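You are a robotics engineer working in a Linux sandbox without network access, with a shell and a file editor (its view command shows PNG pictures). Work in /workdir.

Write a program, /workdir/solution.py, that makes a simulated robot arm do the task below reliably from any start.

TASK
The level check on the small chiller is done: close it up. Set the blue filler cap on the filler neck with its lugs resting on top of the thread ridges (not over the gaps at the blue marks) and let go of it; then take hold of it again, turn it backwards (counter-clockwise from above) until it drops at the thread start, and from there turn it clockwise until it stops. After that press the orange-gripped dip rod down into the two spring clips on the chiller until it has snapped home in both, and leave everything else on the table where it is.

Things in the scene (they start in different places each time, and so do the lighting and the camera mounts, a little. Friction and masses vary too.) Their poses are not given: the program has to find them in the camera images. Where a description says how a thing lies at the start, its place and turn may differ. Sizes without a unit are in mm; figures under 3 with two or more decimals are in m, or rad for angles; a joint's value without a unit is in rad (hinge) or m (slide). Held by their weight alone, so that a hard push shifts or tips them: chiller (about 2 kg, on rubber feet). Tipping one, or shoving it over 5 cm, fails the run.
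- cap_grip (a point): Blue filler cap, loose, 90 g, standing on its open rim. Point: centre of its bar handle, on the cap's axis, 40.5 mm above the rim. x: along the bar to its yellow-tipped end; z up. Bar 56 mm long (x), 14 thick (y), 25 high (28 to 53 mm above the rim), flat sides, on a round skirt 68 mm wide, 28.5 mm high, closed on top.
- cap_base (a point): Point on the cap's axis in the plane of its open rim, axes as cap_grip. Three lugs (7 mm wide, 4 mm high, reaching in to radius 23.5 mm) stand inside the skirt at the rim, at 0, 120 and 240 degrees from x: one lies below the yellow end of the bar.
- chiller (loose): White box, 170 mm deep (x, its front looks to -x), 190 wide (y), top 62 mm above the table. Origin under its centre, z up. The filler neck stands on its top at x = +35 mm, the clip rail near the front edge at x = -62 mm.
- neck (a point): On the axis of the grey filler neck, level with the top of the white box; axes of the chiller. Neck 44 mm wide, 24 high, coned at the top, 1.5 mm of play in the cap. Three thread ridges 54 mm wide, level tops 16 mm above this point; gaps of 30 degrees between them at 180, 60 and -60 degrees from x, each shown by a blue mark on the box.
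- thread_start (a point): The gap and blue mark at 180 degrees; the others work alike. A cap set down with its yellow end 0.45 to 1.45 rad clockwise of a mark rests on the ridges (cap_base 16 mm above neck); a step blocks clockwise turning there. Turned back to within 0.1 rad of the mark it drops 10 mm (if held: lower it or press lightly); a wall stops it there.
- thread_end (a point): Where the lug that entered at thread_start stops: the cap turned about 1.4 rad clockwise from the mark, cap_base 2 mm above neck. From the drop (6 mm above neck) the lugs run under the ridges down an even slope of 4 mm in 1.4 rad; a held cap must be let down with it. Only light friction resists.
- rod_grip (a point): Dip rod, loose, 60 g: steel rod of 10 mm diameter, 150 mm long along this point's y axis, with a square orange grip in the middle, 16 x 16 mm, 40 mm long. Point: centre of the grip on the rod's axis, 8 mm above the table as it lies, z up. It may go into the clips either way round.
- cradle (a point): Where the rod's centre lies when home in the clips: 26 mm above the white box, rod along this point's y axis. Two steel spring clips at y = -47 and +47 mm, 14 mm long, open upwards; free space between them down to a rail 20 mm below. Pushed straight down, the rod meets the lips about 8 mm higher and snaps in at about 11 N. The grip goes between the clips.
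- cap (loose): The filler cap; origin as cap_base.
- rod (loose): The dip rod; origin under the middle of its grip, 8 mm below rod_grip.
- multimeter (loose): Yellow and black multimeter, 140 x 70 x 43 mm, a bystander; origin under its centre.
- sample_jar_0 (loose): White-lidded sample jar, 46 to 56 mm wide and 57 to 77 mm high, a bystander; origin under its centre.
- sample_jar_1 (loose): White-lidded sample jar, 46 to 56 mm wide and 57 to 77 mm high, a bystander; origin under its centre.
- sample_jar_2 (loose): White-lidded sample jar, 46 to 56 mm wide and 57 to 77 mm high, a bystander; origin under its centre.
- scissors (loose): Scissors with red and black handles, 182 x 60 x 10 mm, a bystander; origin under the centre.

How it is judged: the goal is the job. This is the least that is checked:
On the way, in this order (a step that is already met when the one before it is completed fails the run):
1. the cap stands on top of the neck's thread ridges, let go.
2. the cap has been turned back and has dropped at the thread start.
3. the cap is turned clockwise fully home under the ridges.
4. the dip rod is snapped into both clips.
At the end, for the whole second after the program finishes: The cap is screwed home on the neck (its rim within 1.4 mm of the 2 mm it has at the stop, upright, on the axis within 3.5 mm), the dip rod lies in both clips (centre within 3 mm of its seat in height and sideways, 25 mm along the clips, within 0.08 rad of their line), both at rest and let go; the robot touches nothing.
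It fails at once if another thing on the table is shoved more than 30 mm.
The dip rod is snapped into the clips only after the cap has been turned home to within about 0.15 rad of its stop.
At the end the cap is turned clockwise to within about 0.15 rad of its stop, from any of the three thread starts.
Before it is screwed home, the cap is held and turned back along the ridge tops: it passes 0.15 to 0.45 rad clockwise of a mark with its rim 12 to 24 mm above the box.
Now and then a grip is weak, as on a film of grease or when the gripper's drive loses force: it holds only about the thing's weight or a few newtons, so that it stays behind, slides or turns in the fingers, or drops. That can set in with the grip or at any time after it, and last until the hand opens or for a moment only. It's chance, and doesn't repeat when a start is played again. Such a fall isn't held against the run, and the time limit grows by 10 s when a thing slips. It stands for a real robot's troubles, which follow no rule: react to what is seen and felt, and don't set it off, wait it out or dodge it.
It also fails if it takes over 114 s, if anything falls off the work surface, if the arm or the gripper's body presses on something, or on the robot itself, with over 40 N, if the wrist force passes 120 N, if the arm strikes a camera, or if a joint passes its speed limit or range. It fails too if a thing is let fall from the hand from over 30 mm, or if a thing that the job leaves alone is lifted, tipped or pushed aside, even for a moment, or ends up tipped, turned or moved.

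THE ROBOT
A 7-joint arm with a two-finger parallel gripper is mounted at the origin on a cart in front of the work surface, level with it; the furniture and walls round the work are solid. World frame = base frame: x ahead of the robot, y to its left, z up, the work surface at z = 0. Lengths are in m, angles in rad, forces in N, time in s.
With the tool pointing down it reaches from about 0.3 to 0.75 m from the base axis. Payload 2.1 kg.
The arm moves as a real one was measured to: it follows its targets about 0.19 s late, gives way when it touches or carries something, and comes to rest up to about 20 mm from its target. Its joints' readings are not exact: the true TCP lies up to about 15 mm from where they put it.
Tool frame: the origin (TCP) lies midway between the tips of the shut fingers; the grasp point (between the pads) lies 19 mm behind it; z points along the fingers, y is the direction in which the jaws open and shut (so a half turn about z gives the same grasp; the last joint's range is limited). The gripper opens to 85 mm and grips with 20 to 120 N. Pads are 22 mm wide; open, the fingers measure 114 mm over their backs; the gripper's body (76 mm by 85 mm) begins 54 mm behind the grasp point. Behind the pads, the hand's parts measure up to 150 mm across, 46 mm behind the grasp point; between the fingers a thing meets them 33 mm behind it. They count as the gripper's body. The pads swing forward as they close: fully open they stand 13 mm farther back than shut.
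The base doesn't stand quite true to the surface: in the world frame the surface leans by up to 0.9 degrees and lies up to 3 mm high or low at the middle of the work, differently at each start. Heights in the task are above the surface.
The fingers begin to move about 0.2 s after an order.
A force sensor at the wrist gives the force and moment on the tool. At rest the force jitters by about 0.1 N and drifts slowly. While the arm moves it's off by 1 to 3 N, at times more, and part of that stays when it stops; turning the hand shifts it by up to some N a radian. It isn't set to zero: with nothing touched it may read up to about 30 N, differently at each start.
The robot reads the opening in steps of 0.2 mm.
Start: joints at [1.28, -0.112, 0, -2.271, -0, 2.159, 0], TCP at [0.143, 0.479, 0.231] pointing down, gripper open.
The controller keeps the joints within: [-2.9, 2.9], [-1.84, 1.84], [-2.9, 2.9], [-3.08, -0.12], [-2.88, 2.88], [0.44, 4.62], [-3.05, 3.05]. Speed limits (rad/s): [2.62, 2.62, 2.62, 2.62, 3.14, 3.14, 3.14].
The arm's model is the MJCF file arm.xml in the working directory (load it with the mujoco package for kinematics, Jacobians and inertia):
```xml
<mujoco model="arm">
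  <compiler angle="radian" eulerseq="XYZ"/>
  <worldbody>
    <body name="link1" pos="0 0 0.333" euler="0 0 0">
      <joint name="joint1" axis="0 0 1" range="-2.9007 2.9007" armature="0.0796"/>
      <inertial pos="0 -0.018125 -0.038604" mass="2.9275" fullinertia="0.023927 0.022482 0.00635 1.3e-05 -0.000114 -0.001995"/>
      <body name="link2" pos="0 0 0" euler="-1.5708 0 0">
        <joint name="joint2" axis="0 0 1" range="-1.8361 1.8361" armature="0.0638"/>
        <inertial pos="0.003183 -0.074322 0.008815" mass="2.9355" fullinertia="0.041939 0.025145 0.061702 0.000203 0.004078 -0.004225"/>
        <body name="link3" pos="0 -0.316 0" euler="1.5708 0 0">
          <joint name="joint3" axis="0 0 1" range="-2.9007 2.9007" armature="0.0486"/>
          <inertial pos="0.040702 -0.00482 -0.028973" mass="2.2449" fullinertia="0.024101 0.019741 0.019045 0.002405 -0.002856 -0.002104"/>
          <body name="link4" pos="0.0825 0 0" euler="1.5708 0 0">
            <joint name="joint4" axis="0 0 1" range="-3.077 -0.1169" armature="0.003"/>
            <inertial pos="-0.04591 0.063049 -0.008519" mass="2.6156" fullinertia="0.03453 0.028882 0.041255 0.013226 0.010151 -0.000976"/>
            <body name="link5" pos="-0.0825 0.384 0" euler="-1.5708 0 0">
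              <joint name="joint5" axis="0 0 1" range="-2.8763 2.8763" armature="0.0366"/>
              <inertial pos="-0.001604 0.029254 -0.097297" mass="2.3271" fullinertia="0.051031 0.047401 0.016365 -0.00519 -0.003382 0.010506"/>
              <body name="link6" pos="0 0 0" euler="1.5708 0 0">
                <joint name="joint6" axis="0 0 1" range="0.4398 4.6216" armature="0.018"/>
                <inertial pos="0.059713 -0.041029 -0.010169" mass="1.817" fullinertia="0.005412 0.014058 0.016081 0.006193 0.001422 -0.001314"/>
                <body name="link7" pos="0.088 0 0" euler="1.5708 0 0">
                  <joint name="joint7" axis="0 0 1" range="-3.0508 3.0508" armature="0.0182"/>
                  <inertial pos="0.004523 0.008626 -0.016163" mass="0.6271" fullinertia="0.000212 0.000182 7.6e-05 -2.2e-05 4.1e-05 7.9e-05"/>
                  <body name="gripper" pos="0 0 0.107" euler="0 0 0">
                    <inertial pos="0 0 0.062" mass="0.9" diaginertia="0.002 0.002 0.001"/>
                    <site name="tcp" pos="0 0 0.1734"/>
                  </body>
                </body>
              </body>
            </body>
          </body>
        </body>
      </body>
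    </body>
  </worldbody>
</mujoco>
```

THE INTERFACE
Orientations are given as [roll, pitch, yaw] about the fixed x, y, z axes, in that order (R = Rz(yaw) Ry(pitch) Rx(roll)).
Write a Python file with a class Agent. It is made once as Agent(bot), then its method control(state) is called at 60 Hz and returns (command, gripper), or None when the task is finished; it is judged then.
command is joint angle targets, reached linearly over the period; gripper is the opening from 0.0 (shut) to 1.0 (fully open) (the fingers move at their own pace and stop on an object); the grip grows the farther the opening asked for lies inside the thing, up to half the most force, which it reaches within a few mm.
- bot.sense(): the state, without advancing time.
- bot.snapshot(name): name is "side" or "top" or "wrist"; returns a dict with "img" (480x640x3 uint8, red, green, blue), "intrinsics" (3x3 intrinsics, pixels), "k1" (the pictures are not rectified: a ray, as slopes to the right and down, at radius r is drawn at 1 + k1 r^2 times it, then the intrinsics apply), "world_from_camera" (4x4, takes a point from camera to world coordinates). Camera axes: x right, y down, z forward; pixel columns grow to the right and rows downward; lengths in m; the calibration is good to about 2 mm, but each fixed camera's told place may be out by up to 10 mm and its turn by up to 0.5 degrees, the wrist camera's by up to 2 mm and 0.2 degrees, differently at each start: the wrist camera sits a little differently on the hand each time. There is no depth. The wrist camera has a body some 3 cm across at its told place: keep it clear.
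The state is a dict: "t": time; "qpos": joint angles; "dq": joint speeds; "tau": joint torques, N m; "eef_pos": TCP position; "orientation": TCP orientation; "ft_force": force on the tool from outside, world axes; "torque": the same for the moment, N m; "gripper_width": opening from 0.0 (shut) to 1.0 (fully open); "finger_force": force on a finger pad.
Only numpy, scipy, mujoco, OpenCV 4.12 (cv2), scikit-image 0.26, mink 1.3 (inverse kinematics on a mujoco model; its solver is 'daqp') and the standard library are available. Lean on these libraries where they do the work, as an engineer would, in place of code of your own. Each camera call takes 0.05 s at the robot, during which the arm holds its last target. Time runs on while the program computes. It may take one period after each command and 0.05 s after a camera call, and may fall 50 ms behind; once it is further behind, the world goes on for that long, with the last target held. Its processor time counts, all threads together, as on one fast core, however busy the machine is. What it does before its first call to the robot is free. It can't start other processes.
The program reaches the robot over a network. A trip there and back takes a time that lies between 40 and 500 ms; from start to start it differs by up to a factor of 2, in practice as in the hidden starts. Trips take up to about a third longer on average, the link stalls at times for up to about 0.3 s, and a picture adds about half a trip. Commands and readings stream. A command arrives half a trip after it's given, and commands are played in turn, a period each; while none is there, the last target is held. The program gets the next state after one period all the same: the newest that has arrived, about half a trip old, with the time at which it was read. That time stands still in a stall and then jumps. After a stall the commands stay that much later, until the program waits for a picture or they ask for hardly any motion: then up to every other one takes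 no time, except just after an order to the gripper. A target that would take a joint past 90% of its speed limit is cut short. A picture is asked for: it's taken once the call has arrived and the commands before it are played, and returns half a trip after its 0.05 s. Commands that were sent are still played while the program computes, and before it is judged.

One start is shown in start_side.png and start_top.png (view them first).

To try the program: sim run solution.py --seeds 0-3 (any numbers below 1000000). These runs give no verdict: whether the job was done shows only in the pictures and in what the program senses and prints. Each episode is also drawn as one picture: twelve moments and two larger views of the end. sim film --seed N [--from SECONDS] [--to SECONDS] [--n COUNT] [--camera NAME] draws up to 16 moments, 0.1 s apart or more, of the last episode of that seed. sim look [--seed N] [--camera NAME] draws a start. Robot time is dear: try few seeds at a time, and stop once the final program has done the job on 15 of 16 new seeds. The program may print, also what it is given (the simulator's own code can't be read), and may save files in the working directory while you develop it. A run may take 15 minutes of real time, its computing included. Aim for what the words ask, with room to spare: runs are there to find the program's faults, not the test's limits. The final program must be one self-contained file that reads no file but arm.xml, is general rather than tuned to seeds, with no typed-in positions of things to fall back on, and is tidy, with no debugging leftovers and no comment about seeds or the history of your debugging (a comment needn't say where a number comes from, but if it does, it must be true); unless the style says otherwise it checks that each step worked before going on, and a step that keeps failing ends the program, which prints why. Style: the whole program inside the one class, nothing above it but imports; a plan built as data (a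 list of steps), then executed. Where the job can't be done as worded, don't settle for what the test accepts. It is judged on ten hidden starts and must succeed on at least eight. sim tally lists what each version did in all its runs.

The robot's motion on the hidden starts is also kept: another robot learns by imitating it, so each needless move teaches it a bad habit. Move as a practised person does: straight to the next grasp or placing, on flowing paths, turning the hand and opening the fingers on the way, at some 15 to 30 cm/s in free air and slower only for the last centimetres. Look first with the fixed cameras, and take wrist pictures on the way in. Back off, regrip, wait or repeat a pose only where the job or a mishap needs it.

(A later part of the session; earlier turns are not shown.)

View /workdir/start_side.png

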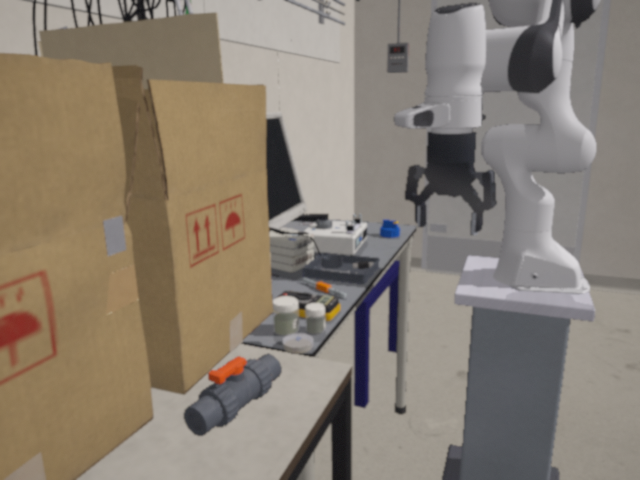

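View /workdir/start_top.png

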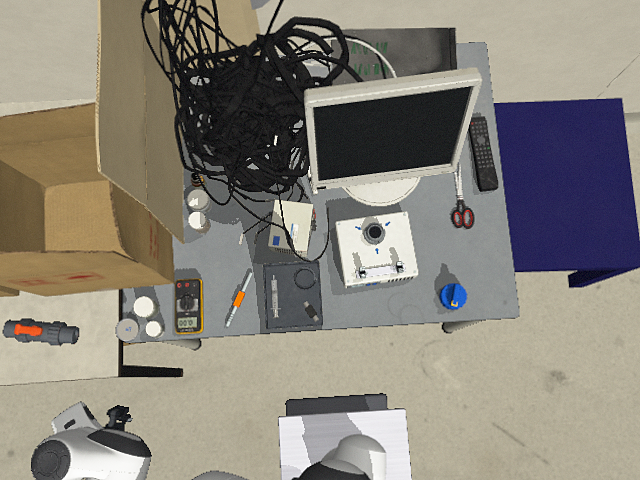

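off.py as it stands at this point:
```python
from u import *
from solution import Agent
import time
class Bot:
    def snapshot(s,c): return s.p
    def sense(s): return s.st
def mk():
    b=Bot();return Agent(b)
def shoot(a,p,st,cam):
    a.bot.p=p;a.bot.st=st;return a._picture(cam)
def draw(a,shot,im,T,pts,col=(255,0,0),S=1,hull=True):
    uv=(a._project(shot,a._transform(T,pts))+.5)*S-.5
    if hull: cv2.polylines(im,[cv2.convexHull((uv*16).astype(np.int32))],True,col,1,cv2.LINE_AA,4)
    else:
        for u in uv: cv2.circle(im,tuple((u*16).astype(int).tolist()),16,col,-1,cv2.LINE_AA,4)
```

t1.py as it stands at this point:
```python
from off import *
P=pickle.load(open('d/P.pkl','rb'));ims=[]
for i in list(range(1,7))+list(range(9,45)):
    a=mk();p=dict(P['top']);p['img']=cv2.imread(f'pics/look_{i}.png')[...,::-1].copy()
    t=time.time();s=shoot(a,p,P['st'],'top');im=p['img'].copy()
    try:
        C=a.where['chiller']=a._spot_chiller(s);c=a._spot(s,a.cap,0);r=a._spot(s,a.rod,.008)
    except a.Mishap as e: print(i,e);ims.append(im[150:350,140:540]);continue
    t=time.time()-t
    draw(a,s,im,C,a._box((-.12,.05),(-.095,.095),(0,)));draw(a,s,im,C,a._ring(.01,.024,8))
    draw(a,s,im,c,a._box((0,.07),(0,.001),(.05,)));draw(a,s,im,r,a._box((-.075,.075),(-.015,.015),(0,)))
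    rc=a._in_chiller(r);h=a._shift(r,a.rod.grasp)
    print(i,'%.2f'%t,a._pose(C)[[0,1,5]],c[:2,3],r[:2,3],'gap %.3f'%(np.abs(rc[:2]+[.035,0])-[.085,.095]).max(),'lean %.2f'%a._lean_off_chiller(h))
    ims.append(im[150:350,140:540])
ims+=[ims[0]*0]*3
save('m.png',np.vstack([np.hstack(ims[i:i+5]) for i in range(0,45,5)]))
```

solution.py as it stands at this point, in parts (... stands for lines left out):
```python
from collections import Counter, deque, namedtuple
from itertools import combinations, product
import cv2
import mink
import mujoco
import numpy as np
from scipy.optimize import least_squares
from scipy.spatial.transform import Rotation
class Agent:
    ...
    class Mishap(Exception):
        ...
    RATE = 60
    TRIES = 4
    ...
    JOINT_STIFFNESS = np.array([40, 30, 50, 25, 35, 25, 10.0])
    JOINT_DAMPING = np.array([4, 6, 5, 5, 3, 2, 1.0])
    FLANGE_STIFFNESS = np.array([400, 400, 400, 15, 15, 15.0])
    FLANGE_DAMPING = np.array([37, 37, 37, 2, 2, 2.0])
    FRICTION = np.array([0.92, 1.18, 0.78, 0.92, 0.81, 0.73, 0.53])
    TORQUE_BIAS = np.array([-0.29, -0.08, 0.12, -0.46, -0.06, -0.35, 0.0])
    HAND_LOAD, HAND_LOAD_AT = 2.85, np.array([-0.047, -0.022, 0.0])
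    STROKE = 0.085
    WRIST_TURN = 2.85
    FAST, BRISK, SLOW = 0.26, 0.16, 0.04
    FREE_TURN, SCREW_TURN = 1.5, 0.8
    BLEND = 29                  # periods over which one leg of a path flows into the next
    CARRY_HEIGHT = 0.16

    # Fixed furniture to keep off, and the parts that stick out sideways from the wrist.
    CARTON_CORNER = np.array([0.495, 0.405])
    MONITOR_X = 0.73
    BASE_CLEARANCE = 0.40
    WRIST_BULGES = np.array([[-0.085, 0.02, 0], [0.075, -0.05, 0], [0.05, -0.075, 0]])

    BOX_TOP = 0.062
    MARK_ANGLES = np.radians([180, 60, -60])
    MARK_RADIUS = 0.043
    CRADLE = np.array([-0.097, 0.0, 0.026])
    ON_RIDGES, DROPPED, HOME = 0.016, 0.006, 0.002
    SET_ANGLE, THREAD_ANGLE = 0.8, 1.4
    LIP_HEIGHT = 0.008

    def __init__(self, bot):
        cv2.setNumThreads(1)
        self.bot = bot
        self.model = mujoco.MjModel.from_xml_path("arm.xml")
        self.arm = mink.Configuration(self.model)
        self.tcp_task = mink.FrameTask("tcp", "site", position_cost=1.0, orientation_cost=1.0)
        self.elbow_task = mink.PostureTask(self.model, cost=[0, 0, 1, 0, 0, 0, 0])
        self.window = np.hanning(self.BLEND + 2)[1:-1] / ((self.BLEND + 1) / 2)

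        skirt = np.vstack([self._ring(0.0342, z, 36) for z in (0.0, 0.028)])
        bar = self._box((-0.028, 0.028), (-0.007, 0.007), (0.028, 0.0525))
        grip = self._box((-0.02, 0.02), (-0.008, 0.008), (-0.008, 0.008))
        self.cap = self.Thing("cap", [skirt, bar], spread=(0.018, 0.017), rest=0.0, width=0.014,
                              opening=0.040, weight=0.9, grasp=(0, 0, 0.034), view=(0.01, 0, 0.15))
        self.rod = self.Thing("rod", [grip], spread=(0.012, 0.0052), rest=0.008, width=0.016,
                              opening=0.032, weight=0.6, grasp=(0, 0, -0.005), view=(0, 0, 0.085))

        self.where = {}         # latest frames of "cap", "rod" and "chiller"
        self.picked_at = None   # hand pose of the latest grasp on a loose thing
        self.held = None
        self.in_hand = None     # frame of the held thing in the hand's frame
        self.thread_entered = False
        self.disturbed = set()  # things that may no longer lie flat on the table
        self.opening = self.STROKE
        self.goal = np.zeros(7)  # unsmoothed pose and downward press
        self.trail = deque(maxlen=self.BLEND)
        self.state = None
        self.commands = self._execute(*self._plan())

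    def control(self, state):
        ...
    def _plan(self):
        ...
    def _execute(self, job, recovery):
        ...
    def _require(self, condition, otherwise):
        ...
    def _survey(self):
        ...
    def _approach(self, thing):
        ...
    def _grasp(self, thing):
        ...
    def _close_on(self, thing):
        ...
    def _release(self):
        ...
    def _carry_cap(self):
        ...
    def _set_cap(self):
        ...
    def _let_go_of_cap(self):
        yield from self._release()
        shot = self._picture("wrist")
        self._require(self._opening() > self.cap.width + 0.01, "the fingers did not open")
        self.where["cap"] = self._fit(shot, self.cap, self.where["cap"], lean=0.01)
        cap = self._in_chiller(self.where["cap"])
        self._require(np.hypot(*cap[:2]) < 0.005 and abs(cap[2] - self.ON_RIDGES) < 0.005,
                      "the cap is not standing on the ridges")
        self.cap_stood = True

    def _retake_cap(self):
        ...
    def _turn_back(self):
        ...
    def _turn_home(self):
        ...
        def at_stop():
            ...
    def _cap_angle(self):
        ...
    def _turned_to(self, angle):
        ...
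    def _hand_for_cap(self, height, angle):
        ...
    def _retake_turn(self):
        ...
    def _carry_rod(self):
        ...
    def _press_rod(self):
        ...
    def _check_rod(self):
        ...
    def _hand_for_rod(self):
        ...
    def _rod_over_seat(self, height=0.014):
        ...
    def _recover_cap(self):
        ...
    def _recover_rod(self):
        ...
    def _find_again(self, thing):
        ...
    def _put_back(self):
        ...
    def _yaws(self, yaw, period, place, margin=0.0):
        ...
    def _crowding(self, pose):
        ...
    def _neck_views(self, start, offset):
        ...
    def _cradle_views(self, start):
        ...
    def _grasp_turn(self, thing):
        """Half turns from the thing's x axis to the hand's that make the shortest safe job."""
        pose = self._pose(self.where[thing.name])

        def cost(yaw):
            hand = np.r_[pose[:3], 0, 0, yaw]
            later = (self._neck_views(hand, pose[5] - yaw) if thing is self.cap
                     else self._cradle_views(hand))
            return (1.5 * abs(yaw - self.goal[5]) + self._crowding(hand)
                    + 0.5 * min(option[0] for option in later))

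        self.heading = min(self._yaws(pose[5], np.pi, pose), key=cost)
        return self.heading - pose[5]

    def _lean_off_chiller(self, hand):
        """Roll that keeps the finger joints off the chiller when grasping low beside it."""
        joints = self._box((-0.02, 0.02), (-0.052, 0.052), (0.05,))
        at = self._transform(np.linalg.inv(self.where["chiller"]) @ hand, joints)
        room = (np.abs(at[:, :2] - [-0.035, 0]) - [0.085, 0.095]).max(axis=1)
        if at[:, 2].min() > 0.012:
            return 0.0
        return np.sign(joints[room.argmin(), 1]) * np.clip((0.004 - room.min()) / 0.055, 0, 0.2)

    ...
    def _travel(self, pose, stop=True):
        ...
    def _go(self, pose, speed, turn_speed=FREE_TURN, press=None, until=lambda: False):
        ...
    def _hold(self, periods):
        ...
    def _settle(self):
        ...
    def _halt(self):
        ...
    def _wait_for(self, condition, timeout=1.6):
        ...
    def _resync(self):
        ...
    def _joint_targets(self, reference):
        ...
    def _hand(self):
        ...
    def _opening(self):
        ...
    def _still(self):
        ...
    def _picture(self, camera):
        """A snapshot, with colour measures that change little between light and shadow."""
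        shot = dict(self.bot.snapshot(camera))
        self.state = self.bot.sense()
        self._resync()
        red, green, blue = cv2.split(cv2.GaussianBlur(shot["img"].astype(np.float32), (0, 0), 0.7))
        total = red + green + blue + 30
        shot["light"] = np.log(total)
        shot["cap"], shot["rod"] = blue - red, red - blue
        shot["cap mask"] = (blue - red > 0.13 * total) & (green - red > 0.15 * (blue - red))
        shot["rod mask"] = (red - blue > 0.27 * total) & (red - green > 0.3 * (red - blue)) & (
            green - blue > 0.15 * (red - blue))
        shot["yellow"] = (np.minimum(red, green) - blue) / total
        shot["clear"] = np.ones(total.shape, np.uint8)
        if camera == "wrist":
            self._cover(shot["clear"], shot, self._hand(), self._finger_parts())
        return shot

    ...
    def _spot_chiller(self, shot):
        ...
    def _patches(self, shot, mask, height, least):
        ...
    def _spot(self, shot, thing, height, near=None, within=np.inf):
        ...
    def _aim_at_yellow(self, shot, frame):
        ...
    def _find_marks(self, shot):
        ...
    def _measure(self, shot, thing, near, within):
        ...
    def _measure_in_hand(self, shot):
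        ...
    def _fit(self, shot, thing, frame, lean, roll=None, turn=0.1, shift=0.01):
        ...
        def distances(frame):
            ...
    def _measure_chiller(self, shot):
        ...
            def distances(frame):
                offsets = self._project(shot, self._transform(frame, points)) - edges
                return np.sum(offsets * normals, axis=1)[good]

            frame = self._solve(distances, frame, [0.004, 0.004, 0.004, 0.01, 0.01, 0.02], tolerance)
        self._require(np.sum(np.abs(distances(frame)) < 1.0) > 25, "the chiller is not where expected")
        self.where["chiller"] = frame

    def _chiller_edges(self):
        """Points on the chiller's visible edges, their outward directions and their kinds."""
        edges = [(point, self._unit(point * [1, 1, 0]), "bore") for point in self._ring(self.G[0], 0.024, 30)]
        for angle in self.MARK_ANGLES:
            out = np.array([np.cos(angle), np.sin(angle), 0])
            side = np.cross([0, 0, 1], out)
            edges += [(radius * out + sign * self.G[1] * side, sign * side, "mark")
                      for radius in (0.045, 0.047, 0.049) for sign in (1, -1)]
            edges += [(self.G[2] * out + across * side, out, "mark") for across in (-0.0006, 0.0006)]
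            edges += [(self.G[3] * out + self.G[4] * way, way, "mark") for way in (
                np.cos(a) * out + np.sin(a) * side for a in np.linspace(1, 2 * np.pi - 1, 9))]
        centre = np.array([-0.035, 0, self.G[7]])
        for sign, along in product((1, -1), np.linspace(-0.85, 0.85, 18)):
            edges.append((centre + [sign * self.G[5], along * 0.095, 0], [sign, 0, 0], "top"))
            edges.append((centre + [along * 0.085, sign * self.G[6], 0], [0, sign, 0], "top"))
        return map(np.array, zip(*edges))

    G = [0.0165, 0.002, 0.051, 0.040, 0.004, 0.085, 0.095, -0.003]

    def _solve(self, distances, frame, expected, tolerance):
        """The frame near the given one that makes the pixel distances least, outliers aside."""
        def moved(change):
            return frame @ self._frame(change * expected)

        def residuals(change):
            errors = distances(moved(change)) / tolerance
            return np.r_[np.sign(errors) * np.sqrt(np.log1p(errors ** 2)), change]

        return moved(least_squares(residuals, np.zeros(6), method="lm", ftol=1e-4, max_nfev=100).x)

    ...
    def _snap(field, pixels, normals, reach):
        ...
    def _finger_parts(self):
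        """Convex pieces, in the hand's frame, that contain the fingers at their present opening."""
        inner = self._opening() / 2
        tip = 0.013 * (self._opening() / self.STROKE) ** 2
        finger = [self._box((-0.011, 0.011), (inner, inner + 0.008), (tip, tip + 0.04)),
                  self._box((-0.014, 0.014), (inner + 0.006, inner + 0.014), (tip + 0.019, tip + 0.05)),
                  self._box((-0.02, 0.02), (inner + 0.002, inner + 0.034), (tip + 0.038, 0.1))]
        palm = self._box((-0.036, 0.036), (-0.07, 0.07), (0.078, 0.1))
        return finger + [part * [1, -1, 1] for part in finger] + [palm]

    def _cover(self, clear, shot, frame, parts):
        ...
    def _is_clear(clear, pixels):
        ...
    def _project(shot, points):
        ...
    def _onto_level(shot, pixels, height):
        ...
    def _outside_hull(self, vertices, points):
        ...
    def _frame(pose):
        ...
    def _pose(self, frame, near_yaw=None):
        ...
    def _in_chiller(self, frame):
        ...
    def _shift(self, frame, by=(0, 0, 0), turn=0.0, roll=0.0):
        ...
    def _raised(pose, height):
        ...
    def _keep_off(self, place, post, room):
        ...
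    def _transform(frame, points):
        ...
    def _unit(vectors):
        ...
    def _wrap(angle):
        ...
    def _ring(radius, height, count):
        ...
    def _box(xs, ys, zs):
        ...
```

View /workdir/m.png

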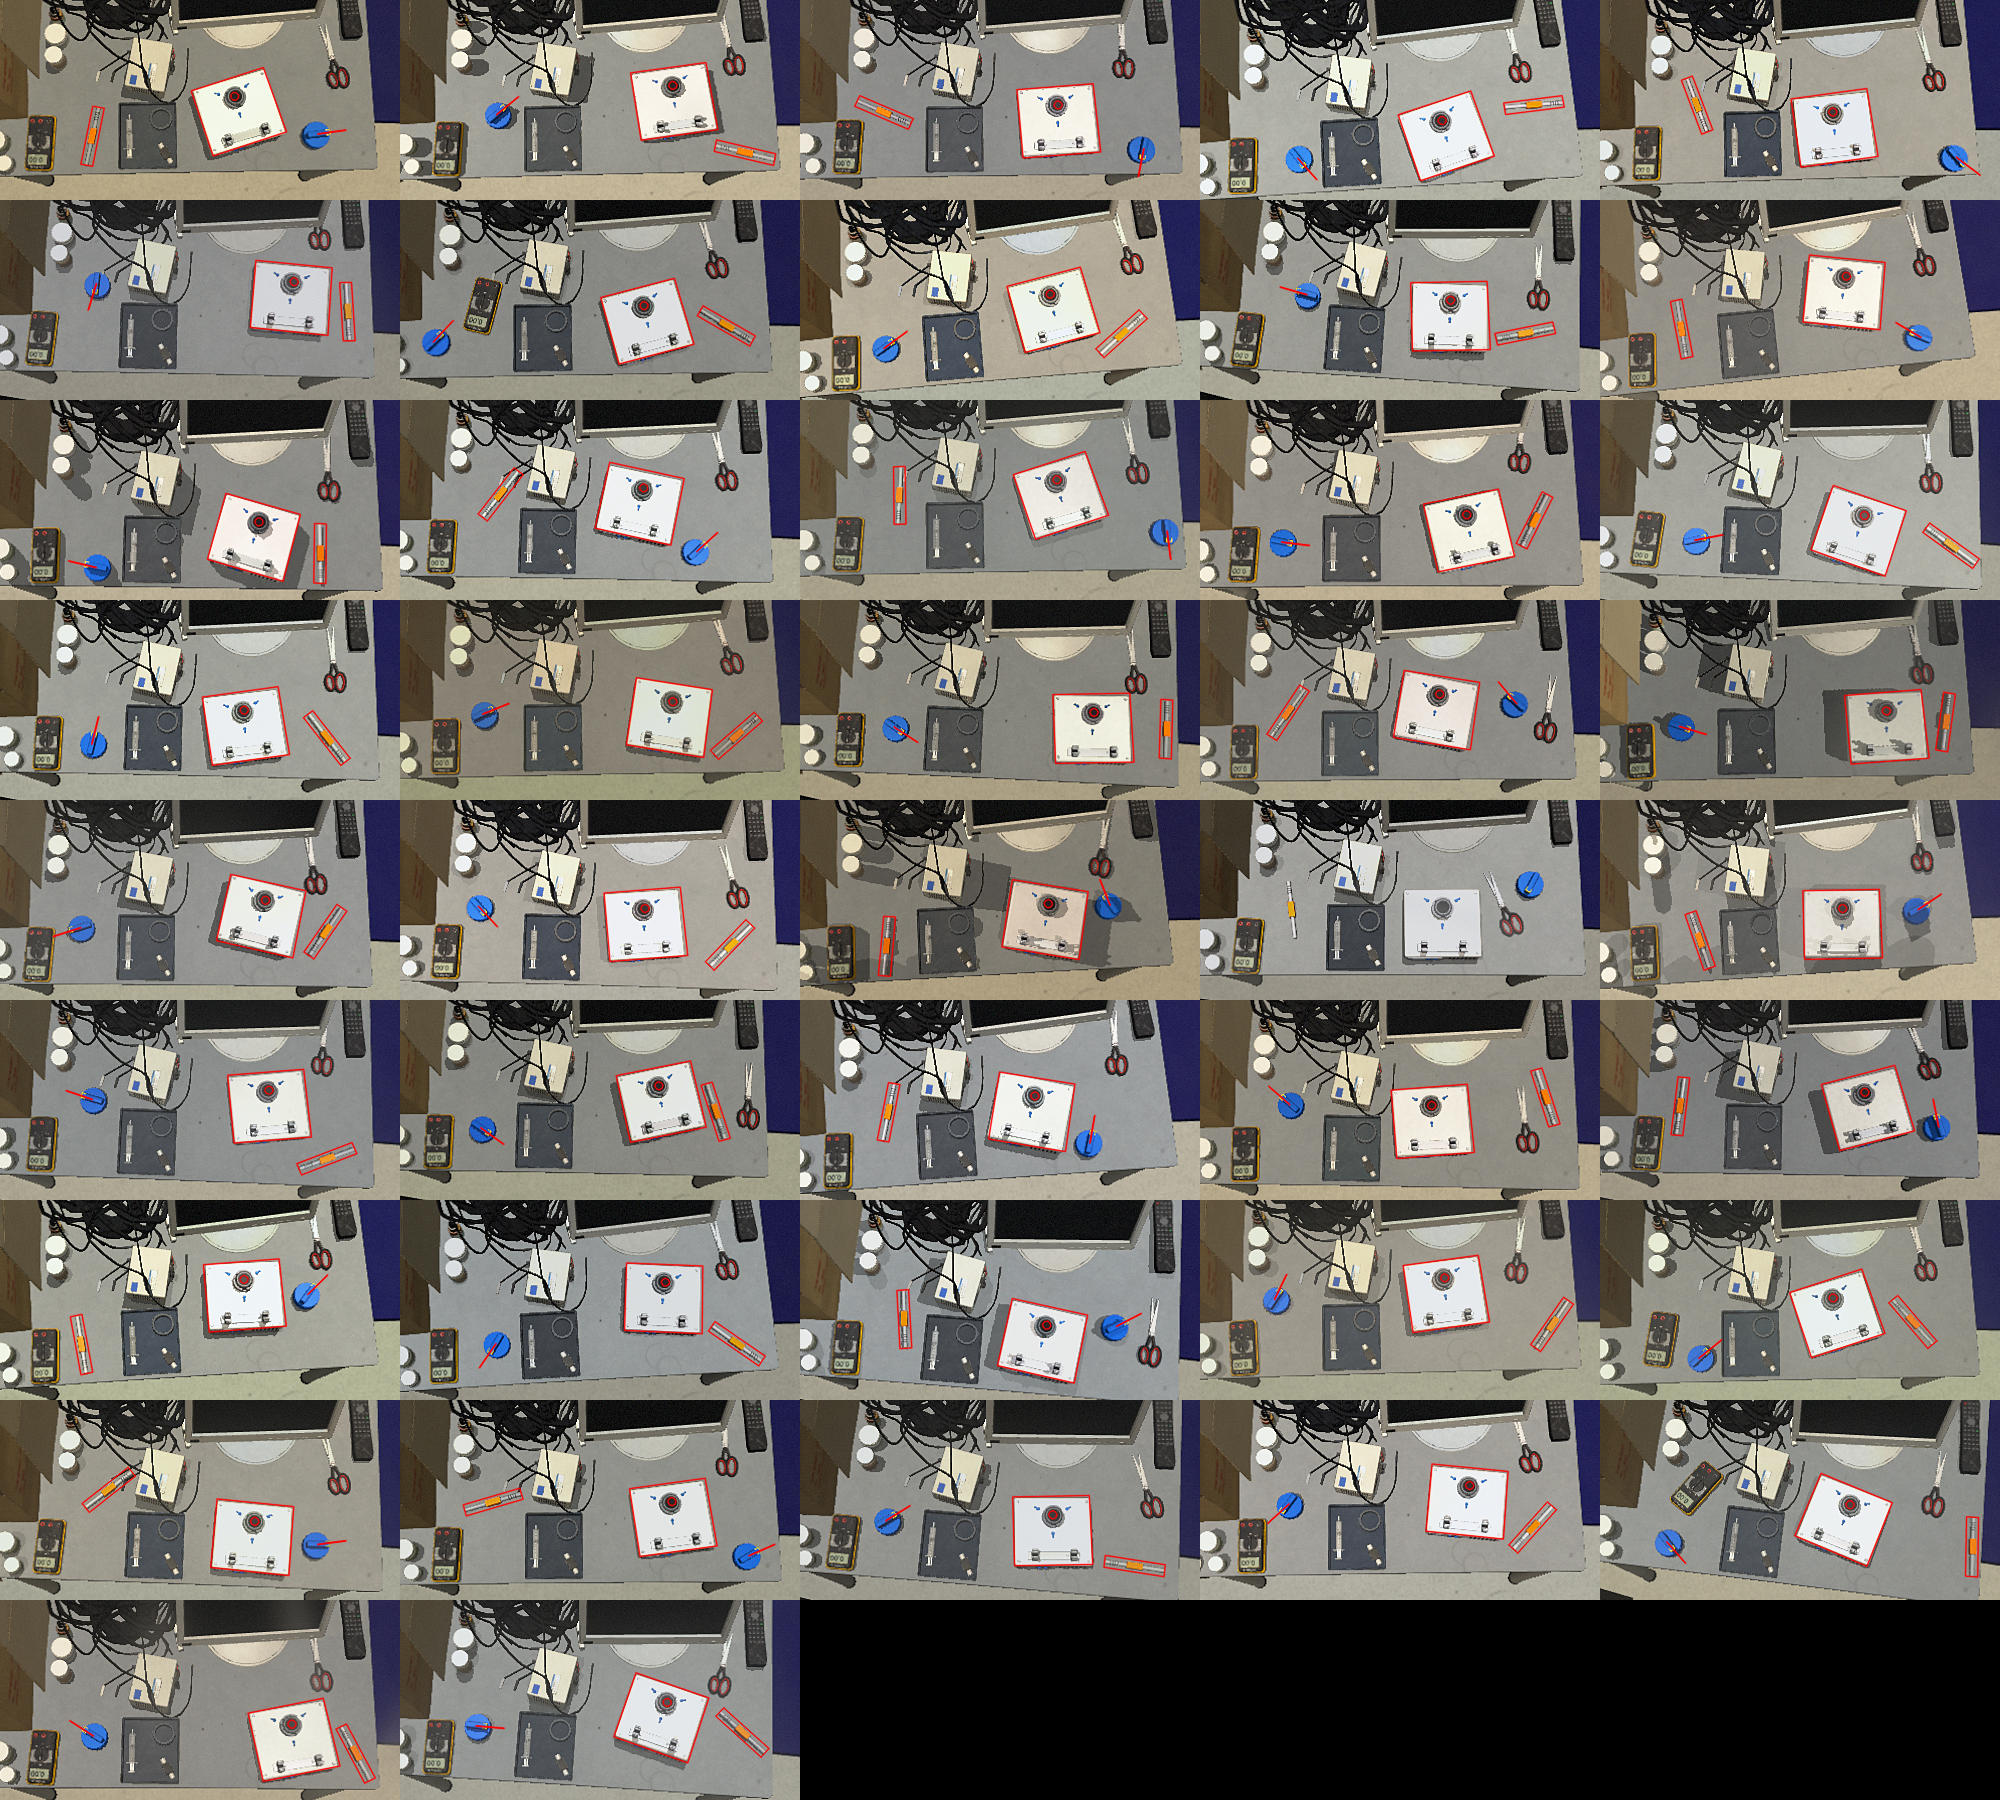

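```bash
cd /workdir; python - <<'E'
s=open('solution.py').read()
s=s.replace('''(red - blue > 0.27 * total) & (red - green > 0.3 * (red - blue)) & (
            green - blue > 0.15 * (red - blue))''','''(red - blue > 0.25 * total) & (green - blue > 0.15 * (red - blue))''')
open('solution.py','w').write(s)
E
cat > t2.py <<'E'
from off import *
P=pickle.load(open('d/P.pkl','rb'))
for i in list(range(1,7))+list(range(9,45)):
    a=mk();p=dict(P['top']);p['img']=cv2.imread(f'pics/look_{i}.png')[...,::-1].copy()
    s=shoot(a,p,P['st'],'top');o=[]
    for th,lv in((a.cap,.025),(a.rod,.012)):
        r=[]
        for px,pl,cov in a._patches(s,s[th.name+' mask'],lv,30):
            c=pl.mean(0)
            if .3<np.hypot(*c[:2])<.78: r.append((np.abs(np.log(np.sqrt(np.linalg.eigvalsh(cov)[::-1]+1e-9)/th.spread)).sum(),*c[:2],*p['img'][px[:,1],px[:,0]].mean(0)))
        o.append(np.round(sorted(r)[:2],2).tolist())
    print(i,[x[0] for x in o[0]],o[1])
E
python t2.py
cat > t3.py <<'E'
from off import *
from scipy.optimize import least_squares
data=[]
for f in ['d/p1.pkl']+sorted(glob.glob('d/p2*')):
    log,pics=pickle.load(open(f,'rb'))
    for k,p in enumerate(pics[1:]):
        a=mk();st=p['st'];s=shoot(a,pics[0],st,'top');a.where['chiller']=a._spot_chiller(s);a.where['cap']=a._spot(s,a.cap,0)
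        s=shoot(a,p,st,'wrist')
        try: a.where['chiller']=a._find_marks(s)
        except a.Mishap as e: continue
        data.append((f,k,a,s,a._pose(a.where['chiller'])))
cap=[]
orig=Agent._snap
def run(show):
    out=[];ims=[]
    for f,k,a,s,p0 in data:
        t=time.time();a._measure_chiller(s);t=time.time()-t
        T=a.where['chiller'];pts,outw,kinds=a._chiller_edges()
        px=a._project(s,a._transform(T,pts));ah=a._project(s,a._transform(T,pts+1e-4*np.cross([0,0,1],outw)));n=a._unit((ah-px)[:,::-1]*[-1,1])
        e=px.copy();good=a._is_clear(s['clear'],px)
        for kind,(fl,le) in {"mark": (s["cap"], 8.0), "bore": (-s["light"], 0.06),"top": (s["light"], 0.04)}.items():
            r=kinds==kind;e[r],c=a._snap(fl,px[r],n[r],2.5);good[r]&=c>le
        out.append((a,s,T,e,n,good))
        if show:
            d=((px-e)*n).sum(1);print(f,k,'%.3f'%t,p0[[0,1,2,5]],a._pose(T),[(int(good[kinds==q].sum()),round(float(np.median(np.abs(d[good&(kinds==q)]))),2)) for q in('mark','bore','top')])
            im=s['img'].copy();im[s['clear']==0]//=2;im[s['clear']==0,1]+=60
            for u in e[good]: cv2.circle(im,tuple(u.round().astype(int).tolist()),1,(255,0,0),-1)
            ims.append(im)
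    if show: save('m.png',np.vstack([np.hstack(ims[i:i+3]) for i in(0,3,9)]))
    return out
for it in range(3):
    out=run(False);G0=np.array(Agent.G)
    def res(x):
        Agent.G=x[:8];pts,_,_=out[0][0]._chiller_edges();r=[]
        for i,(a,s,T,e,n,good) in enumerate(out):
            r.append(((a._project(s,a._transform(T@a._frame(x[8+6*i:14+6*i]),pts))-e)*n).sum(1)[good])
        return np.concatenate(r)
    z=least_squares(res,np.r_[G0,np.zeros(6*len(out))],loss='cauchy',f_scale=.4,x_scale=1e-3,max_nfev=15);Agent.G=z.x[:8];print(Agent.G*1e3)
run(True)
E
python t3.py
```

View /workdir/m.png

```text
1 [0.04, 2.53] [[0.07, 0.45, 0.26, 229.37, 118.94, 8.43], [2.41, 0.41, 0.37, 144.93, 101.91, 12.15]]
2 [0.1, 2.51] [[0.11, 0.39, -0.38, 242.51, 130.49, 10.87], [2.39, 0.4, 0.35, 108.26, 77.81, 11.03]]
3 [0.04, 2.38] [[0.14, 0.51, 0.28, 242.45, 133.67, 15.62], [2.28, 0.41, 0.35, 139.57, 100.23, 10.85]]
4 [0.05, 2.44] [[0.1, 0.51, -0.36, 227.84, 144.54, 12.03], [2.3, 0.36, 0.36, 158.95, 116.78, 11.1]]
5 [0.09, 2.58] [[0.18, 0.52, 0.25, 226.81, 144.96, 11.72], [2.31, 0.39, 0.35, 149.74, 110.94, 10.86]]
6 [0.04, 2.44] [[0.2, 0.5, -0.39, 201.11, 135.88, 44.55], [2.27, 0.42, 0.36, 145.46, 108.2, 23.24]]
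9 [0.03, 2.4] [[0.04, 0.46, -0.33, 203.89, 123.59, 11.84], [2.37, 0.5, 0.27, 122.37, 87.82, 7.35]]
10 [0.12, 2.56] [[0.21, 0.44, -0.32, 235.64, 164.58, 13.88], [2.32, 0.37, 0.35, 145.83, 103.58, 10.22]]
11 [0.08, 2.49] [[0.14, 0.44, -0.33, 226.68, 155.92, 35.91], [2.32, 0.42, 0.35, 136.13, 98.46, 10.03]]
12 [0.07, 2.54] [[0.15, 0.46, 0.29, 240.96, 129.41, 27.13], [1.71, 0.38, 0.35, 186.82, 132.92, 29.53]]
13 [0.06, 2.47] [[0.1, 0.39, -0.31, 237.86, 115.79, 7.95], [2.38, 0.38, 0.35, 107.71, 77.54, 11.39]]
14 [0.1, 2.44] [[0.12, 0.55, 0.24, 226.17, 141.0, 12.1], [2.15, 0.41, 0.36, 154.55, 113.03, 13.18]]
15 [0.08, 2.43] [[0.09, 0.55, 0.24, 230.85, 132.72, 31.7], [1.56, 0.42, 0.34, 154.37, 115.18, 28.81]]
16 [0.03, 2.52] [[0.08, 0.47, -0.36, 236.57, 126.37, 12.21], [2.43, 0.39, 0.36, 157.18, 111.5, 15.13]]
17 [0.06, 2.48] [[0.24, 0.41, -0.39, 225.2, 169.8, 62.85], [2.12, 0.43, 0.34, 184.41, 140.82, 38.26]]
18 [0.1, 2.46] [[0.09, 0.43, -0.33, 216.88, 134.95, 17.96], [2.36, 0.42, 0.35, 146.25, 106.49, 9.63]]
19 [0.07, 2.63] [[0.13, 0.44, -0.36, 214.65, 112.92, 34.53], [2.39, 0.4, 0.35, 144.14, 101.82, 26.77]]
20 [0.06, 2.59] [[0.1, 0.45, -0.43, 223.13, 112.37, 10.66], [2.32, 0.42, 0.34, 130.65, 93.07, 11.71]]
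21 [0.09, 2.54] [[0.17, 0.51, 0.27, 223.73, 116.01, 29.07], [2.35, 0.42, 0.35, 154.78, 112.49, 30.44]]
22 [0.01, 2.44] [[0.11, 0.47, -0.38, 206.83, 108.42, 36.41], [2.33, 0.39, 0.36, 161.37, 117.74, 21.45]]
23 [0.12, 2.45] [[0.14, 0.45, -0.33, 225.38, 137.34, 20.42], [1.9, 0.39, 0.36, 171.71, 127.19, 37.39]]
24 [0.06, 2.52] [[0.24, 0.41, -0.34, 234.12, 171.82, 20.52], [2.31, 0.4, 0.35, 152.67, 109.34, 12.41]]
25 [0.07, 2.54] [[0.07, 0.42, 0.27, 210.05, 96.78, 7.92], [2.35, 0.39, 0.36, 97.96, 68.95, 11.42]]
26 [0.03, 2.42] [[0.21, 0.51, 0.26, 219.14, 161.35, 18.72], [1.94, 0.42, 0.34, 142.73, 106.66, 15.51]]
27 [0.1, 2.55] [[0.17, 0.43, 0.24, 243.33, 128.88, 26.93], [2.2, 0.4, 0.35, 159.13, 116.5, 36.92]]
28 [0.07, 2.52] [[0.24, 0.38, -0.33, 234.3, 148.93, 41.07], [1.5, 0.42, 0.36, 151.76, 111.9, 20.55]]
29 [0.06, 2.46] [[0.13, 0.5, -0.31, 208.24, 112.78, 10.84], [2.32, 0.42, 0.37, 134.06, 96.7, 11.54]]
30 [0.06, 2.39] [[0.1, 0.51, 0.27, 227.12, 134.69, 14.56], [2.4, 0.37, 0.37, 148.42, 109.29, 13.56]]
31 [0.09, 2.5] [[0.13, 0.53, -0.39, 220.46, 110.67, 7.45], [2.38, 0.39, 0.35, 149.25, 105.03, 12.33]]
32 [0.07, 2.46] [[0.1, 0.52, 0.29, 214.49, 108.39, 15.14], [1.65, 0.42, 0.34, 161.39, 118.77, 26.62]]
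33 [0.07, 2.5] [[0.19, 0.42, 0.29, 233.32, 159.9, 38.28], [2.35, 0.38, 0.35, 160.05, 116.18, 8.93]]
34 [0.07, 2.35] [[0.13, 0.41, -0.36, 202.42, 140.0, 10.46], [2.18, 0.38, 0.36, 121.79, 92.88, 10.11]]
35 [0.04, 2.44] [[0.15, 0.49, 0.23, 228.57, 139.38, 4.48], [2.28, 0.4, 0.35, 156.22, 116.89, 13.87]]
36 [0.08, 2.57] [[0.15, 0.46, -0.4, 224.5, 143.23, 41.52], [1.34, 0.41, 0.35, 168.42, 122.07, 39.47]]
37 [0.12, 2.62] [[0.13, 0.47, -0.3, 224.79, 123.7, 43.01]]
38 [0.1, 2.56] [[0.11, 0.56, 0.22, 218.17, 144.92, 24.47], [2.37, 0.4, 0.35, 155.7, 112.47, 22.11]]
39 [0.05, 2.46] [[0.11, 0.53, 0.26, 214.09, 142.97, 20.19], [2.33, 0.38, 0.35, 127.27, 93.07, 8.26]]
40 [0.07, 2.48] [[0.21, 0.36, -0.35, 219.56, 140.57, 28.23], [2.3, 0.41, 0.36, 136.87, 100.49, 24.83]]
41 [0.07, 2.45] [[0.18, 0.46, -0.35, 233.61, 136.42, 12.35], [2.3, 0.41, 0.34, 140.52, 101.83, 12.48]]
42 [0.03, 2.45] [[0.14, 0.41, -0.45, 216.69, 118.71, 26.53], [1.52, 0.54, 0.23, 149.41, 110.12, 26.09]]
43 [0.08, 2.5] [[0.16, 0.39, -0.4, 221.17, 120.83, 41.93], [2.32, 0.38, 0.36, 136.04, 96.8, 11.4]]
44 [0.05, 2.52] [[0.17, 0.44, -0.37, 216.99, 136.26, 51.31], [1.79, 0.41, 0.36, 162.4, 121.3, 36.51]]
[16.0509  2.0406 52.4536 41.3207  3.7175 84.8837 95.0874 -3.5783]
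[15.8184  1.9835 52.0512 41.0534  3.906  84.1797 94.4023 -4.1988]
[15.8208  1.9618 52.0712 41.0842  3.9139 84.231  94.4457 -4.2644]
d/p1.pkl 2 0.007 [ 0.5443 -0.1199  0.0732  0.2426] [ 0.545  -0.1201  0.0704 -0.0076 -0.0094  0.2409] [(51, 0.25), (30, 0.12), (69, 0.0)]
d/p1.pkl 3 0.006 [ 0.5471 -0.1206  0.0672  0.2442] [ 0.545  -0.1202  0.0703 -0.0084 -0.0101  0.2406] [(51, 0.25), (30, 0.25), (64, 0.0)]
d/p1.pkl 4 0.008 [ 0.5439 -0.119   0.0719  0.2424] [ 0.5444 -0.1192  0.0693 -0.0097 -0.0092  0.2415] [(51, 0.0), (30, 0.0), (57, 0.0)]
d/p1.pkl 5 0.006 [ 0.543  -0.1194  0.0727  0.2437] [ 0.5441 -0.1192  0.0696 -0.0083 -0.0111  0.2427] [(34, 0.0), (29, 0.0), (48, 0.0)]
d/p2_0.22.pkl 0 0.007 [ 0.5291 -0.1568  0.0705  0.0202] [ 0.5291 -0.1572  0.0664  0.0016 -0.0356  0.0205] [(51, 0.0), (30, 0.25), (49, 0.25)]
d/p2_0.22.pkl 1 0.006 [ 0.5298 -0.1599  0.0694  0.0261] [ 0.5297 -0.1586  0.0658  0.0012 -0.0293  0.021 ] [(46, 0.25), (30, 0.25), (43, 0.25)]
d/p2_0.22.pkl 2 0.006 [ 0.5305 -0.1566  0.0691  0.0204] [ 0.5307 -0.1569  0.0655 -0.0053 -0.0367  0.0211] [(51, 0.0), (30, 0.12), (49, 0.25)]
d/p2_0.22.pkl 3 0.005 [ 0.5324 -0.1617  0.0704  0.0208] [ 0.533  -0.1617  0.0661 -0.0075 -0.0306  0.0204] [(51, 0.25), (30, 0.25), (40, 0.25)]
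d/p2_0.23.pkl 0 0.006 [ 0.5708 -0.2043  0.0623  0.099 ] [ 0.5703 -0.2045  0.067   0.0014 -0.0203  0.0906] [(34, 0.25), (30, 0.25), (41, 0.25)]
d/p2_0.23.pkl 1 0.006 [ 0.5704 -0.2061  0.0705  0.0918] [ 0.5713 -0.2059  0.0666  0.0008 -0.023   0.0908] [(51, 0.25), (30, 0.25), (40, 0.25)]
d/p2_0.23.pkl 2 0.006 [ 0.5729 -0.2039  0.0697  0.0871] [ 0.5739 -0.205   0.0663 -0.0017 -0.0221  0.0912] [(44, 0.25), (30, 0.25), (51, 0.0)]
d/p2_0.23.pkl 3 0.005 [ 0.5741 -0.2109  0.0717  0.0885] [ 0.5756 -0.212   0.0671  0.0009 -0.0269  0.0911] [(51, 0.25), (30, 0.25), (48, 0.12)]
d/p2_0.26.pkl 0 0.005 [ 0.5133 -0.126   0.0756  0.2486] [ 0.5131 -0.1258  0.0703 -0.0058 -0.0071  0.249 ] [(51, 0.25), (30, 0.25), (59, 0.25)]
d/p2_0.26.pkl 1 0.006 [ 0.5138 -0.1284  0.0732  0.2517] [ 0.5137 -0.1273  0.0707 -0.0043 -0.0059  0.2483] [(34, 0.25), (14, 0.12), (39, 0.25)]
d/p2_0.26.pkl 2 0.006 [ 0.5143 -0.1254  0.0727  0.2486] [ 0.5144 -0.1252  0.0695 -0.0093 -0.0097  0.2489] [(51, 0.25), (30, 0.25), (35, 0.25)]
d/p2_0.26.pkl 3 0.005 [ 0.5166 -0.1301  0.0741  0.25  ] [ 0.5169 -0.1296  0.0702 -0.0093 -0.0053  0.2482] [(51, 0.0), (30, 0.25), (49, 0.25)]
d/p2_0.26.pkl 4 0.005 [ 0.5153 -0.1273  0.0751  0.2482] [ 0.5156 -0.1284  0.0709 -0.0194 -0.0065  0.2469] [(42, 0.25), (30, 0.25), (42, 0.25)]
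```

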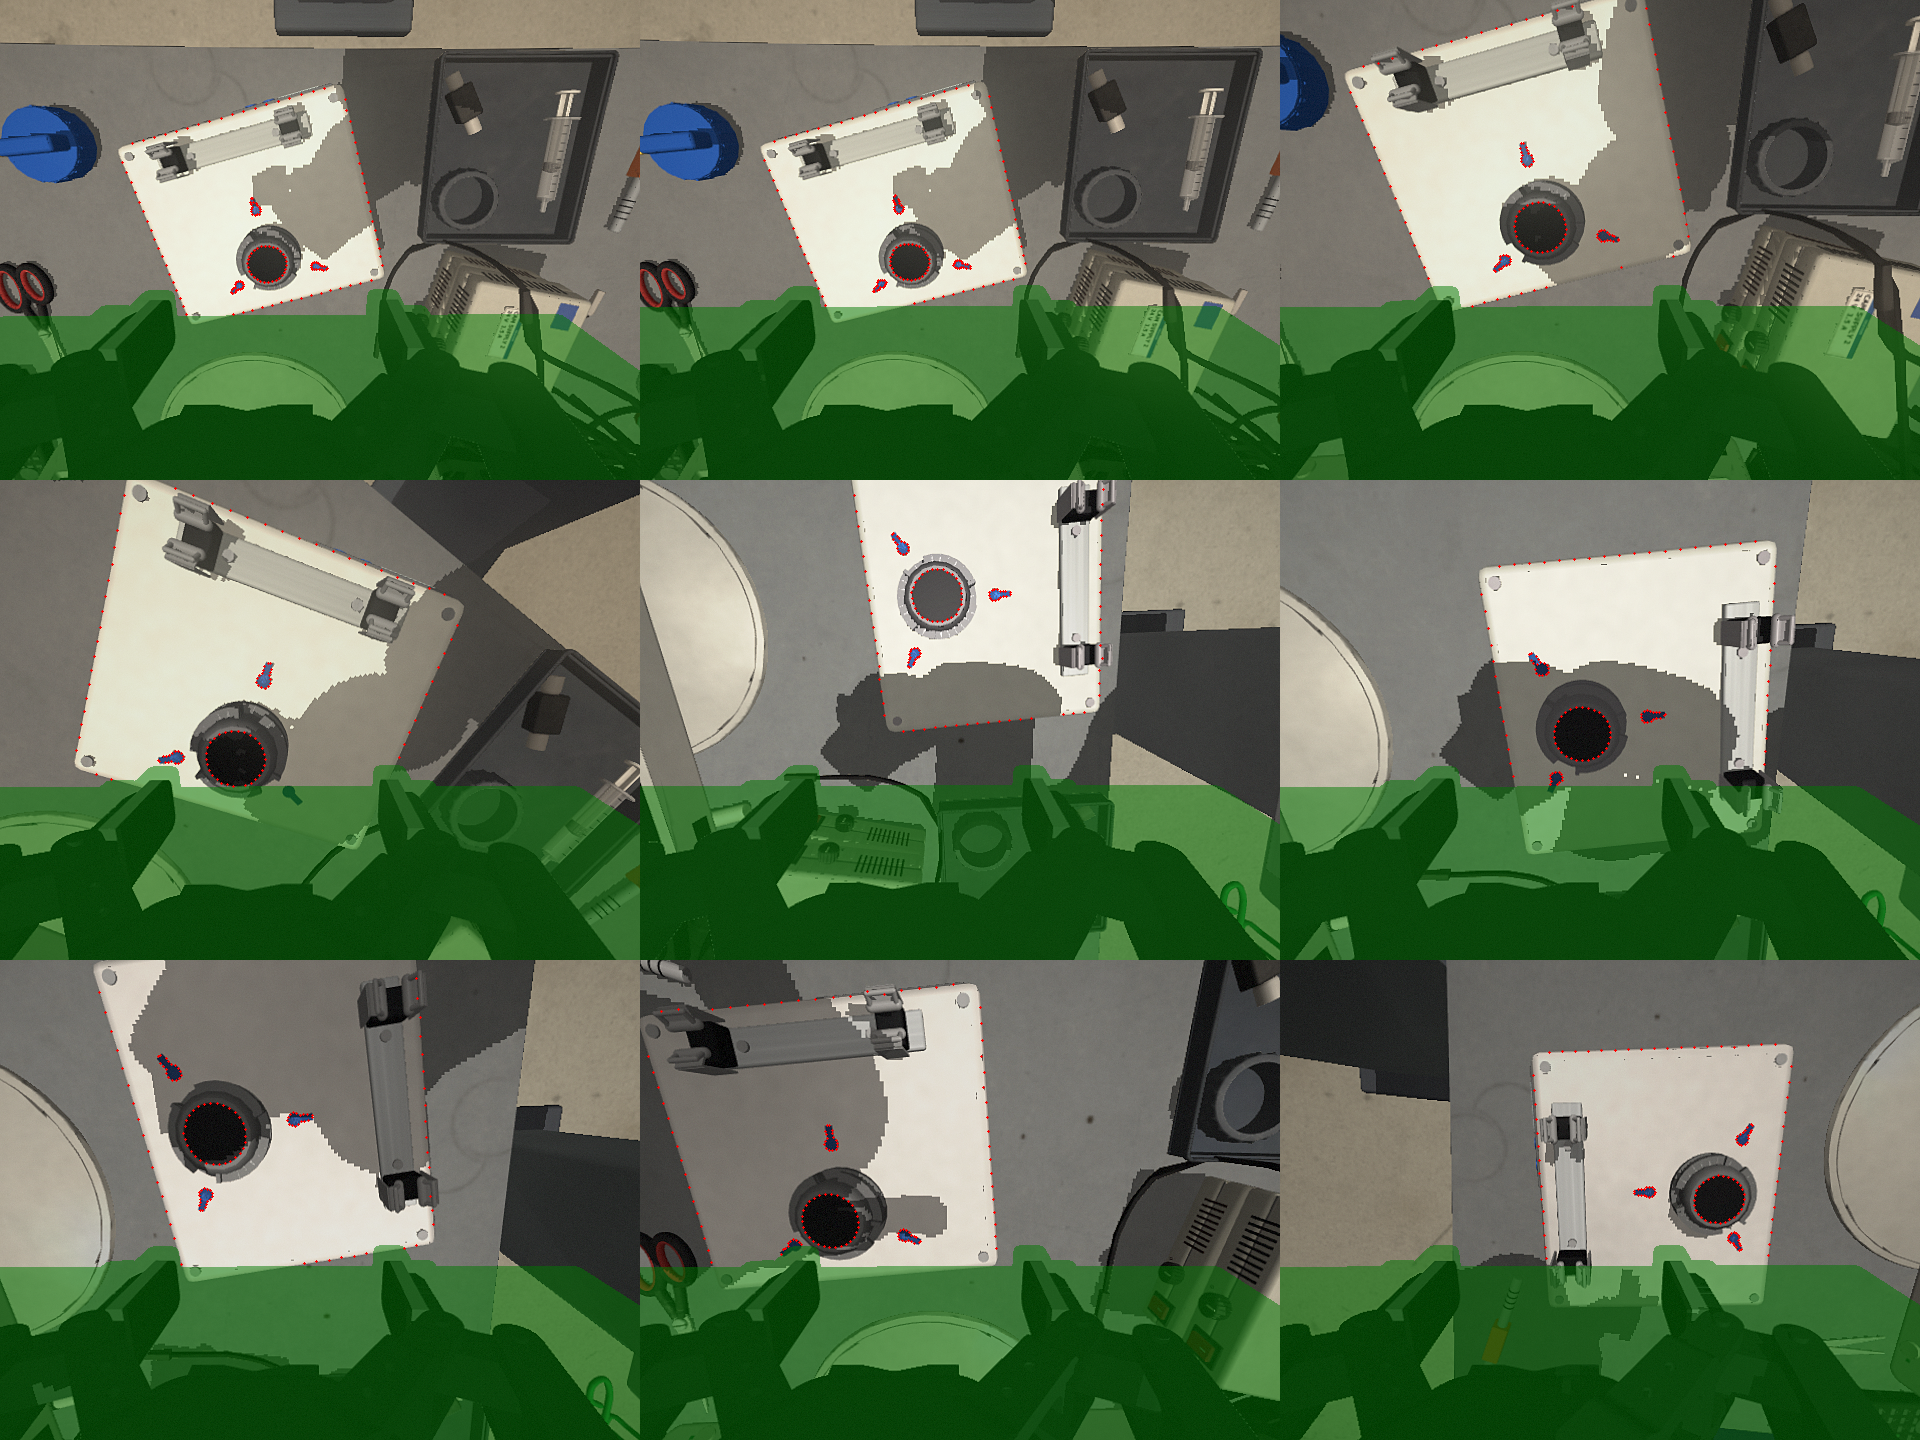

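```bash
cd /workdir; python - <<'E'
s=open('solution.py').read()
a=s.index('    def _chiller_edges');b=s.index('    def _solve')
s=s[:a]+'''    def _chiller_edges(self):
        """Points on the chiller's visible edges, their outward directions and their kinds."""
        edges = [(0.016 * way + [0, 0, 0.024], way, "bore") for way in self._ring(1, 0, 30)]
        for angle in self.MARK_ANGLES:
            # A mark is a round head with a tail that points away from the neck.
            out = np.array([np.cos(angle), np.sin(angle), 0])
            side = np.cross([0, 0, 1], out)
            edges += [(0.0414 * out + 0.004 * way, way, "mark") for way in self._ring(1, 0, 12)
                      if way @ out < 0.6]
            edges += [(radius * out + sign * 0.002 * side, sign * side, "mark")
                      for radius, sign in product((0.047, 0.0485, 0.05), (1, -1))]
            edges += [(0.0524 * out + sign * 0.0006 * side, out, "mark") for sign in (1, -1)]
        centre = self.BOX_CENTRE - [0, 0, 0.0042]
        for sign, along in product((1, -1), np.linspace(-0.85, 0.85, 18)):
            edges.append((centre + self.BOX_HALF * [sign, along, 0], [sign, 0, 0], "top"))
            edges.append((centre + self.BOX_HALF * [along, sign, 0], [0, sign, 0], "top"))
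        return map(np.array, zip(*edges))

'''+s[b:]
s=s.replace('''    BOX_TOP = 0.062
''','''    BOX_TOP = 0.062
    BOX_CENTRE, BOX_HALF = np.array([-0.035, 0, 0]), np.array([0.085, 0.095, 0])
''').replace("MARK_RADIUS = 0.043","MARK_RADIUS = 0.0441")
s=s.replace("room = (np.abs(at[:, :2] - [-0.035, 0]) - [0.085, 0.095]).max(axis=1)","room = (np.abs(at - self.BOX_CENTRE) - self.BOX_HALF)[:, :2].max(axis=1)")
s=s.replace("self._box((-0.036, 0.036), (-0.07, 0.07), (0.078, 0.1))","self._box((-0.015, 0.036), (-0.07, 0.07), (0.075, 0.09))")
s=s.replace("        self.cap_stood = True\n","").replace("""        self.heading = min(self._yaws(pose[5], np.pi, pose), key=cost)
        return self.heading - pose[5]""","        return min(self._yaws(pose[5], np.pi, pose), key=cost) - pose[5]")
s=s.replace("        self.thread_entered = False\n","        self.mark = None        # angle of the mark whose thread start is used\n        self.thread_entered = False\n")
open('solution.py','w').write(s)
E
cat > wrap.txt <<'E'


import pickle, traceback, zlib
Base = Agent
class Agent(Base):
    def __init__(s, bot):
        s.log=[]; s.pics=[]; s.ev=[]; s.cur=''; s.saved=False
        np.set_printoptions(precision=4,suppress=True,linewidth=200)
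        super().__init__(bot)
    def _plan(s):
        def w(st):
            def act():
                s.cur=st.name; s.ev.append((s.state['t'],st.name))
                return st.action()
            return st._replace(action=act)
        return [[w(x) for x in l] for l in super()._plan()]
    def _picture(s,c):
        sh=super()._picture(c)
        s.pics.append(dict({k:sh[k] for k in ('img','intrinsics','k1','world_from_camera')},st=dict(s.state),step=s.cur,cam=c,before={k:v.copy() for k,v in s.where.items()},in_hand=s.in_hand,goal=s.goal.copy()))
        return sh
    def dump(s):
        key='%08x'%zlib.crc32(np.round(s.pics[0]['world_from_camera'],4).tobytes())
        pickle.dump((s.log,s.pics,s.ev),open('d/r_%s.pkl'%key,'wb')); return key
    def control(s,st):
        n=len(s.pics)
        if not s.log and False: pass
        try: c=super().control(st)
        except Exception: traceback.print_exc(); print(traceback.format_exc()); c=None
        for p in s.pics[n:]: p['after']={k:v.copy() for k,v in s.where.items()}; p['in_hand2']=s.in_hand
        if c is None:
            print('log',s.dump(),' '.join('%s@%.1f'%(n.replace(' ','_'),t) for t,n in s.ev)); return None
        s.log.append((dict(s.state),c[0],c[1],s.window@s.trail,s.cur,s.held.name if s.held else ''))
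        return c
E
cat > go.sh <<'E'
cd /workdir; cat solution.py wrap.txt > dev.py; sim run dev.py --seeds $1 | grep -v 'drawn'
E
sh go.sh 1
```

```text
seed 1: ran (123.77 s, 0.33 s of it while the program computed)
  peaks (forces smoothed over 0.04 s; joint_speed as a share of its limit): {'wrist_N': 16.05, 'joint_speed': 0.63}
  printed:
    10.4 s, carry cap: the outline seen does not fit the cap
    23.7 s, carry cap: the outline seen does not fit the cap
    38.3 s, carry cap: the cap has shifted in the fingers
    74.1 s, check rod: the outline seen does not fit the rod
    84.7 s, carry rod: the outline seen does not fit the rod
    96.7 s, carry rod: the rod has shifted in the fingers
    108.8 s, carry rod: the rod has shifted in the fingers
    120.8 s, carry rod: the rod has shifted in the fingers
    Giving up: 'carry rod' failed 4 times.
    log 14065ba5 survey@0.0 approach_cap@0.6 grasp_cap@5.2 carry_cap@7.5 find_cap@10.4 grasp_cap@18.6 carry_cap@20.8 find_cap@23.7 grasp_cap@31.9 carry_cap@36.0 find_cap@38.3 grasp_cap@46.0 carry_cap@48.1 set_cap_on_ridges@50.5 let_go_of_cap@52.6 retake_cap@54.0 turn_cap_back@55.2 turn_cap_home@57.5 approach_rod@61.3 grasp_rod@64.3 carry_rod@66.3 press_rod@70.1 check_rod@72.6 find_rod@74.1 approach_rod@78.1 grasp_rod@80.6 carry_rod@82.6 find_rod@84.7 grasp_rod@92.4 carry_rod@94.6 find_rod@96.7 grasp_rod@104.3 carry_rod@106.7 find_rod@108.8 grasp_rod@116.4 carry_rod@118.7
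1 run
```

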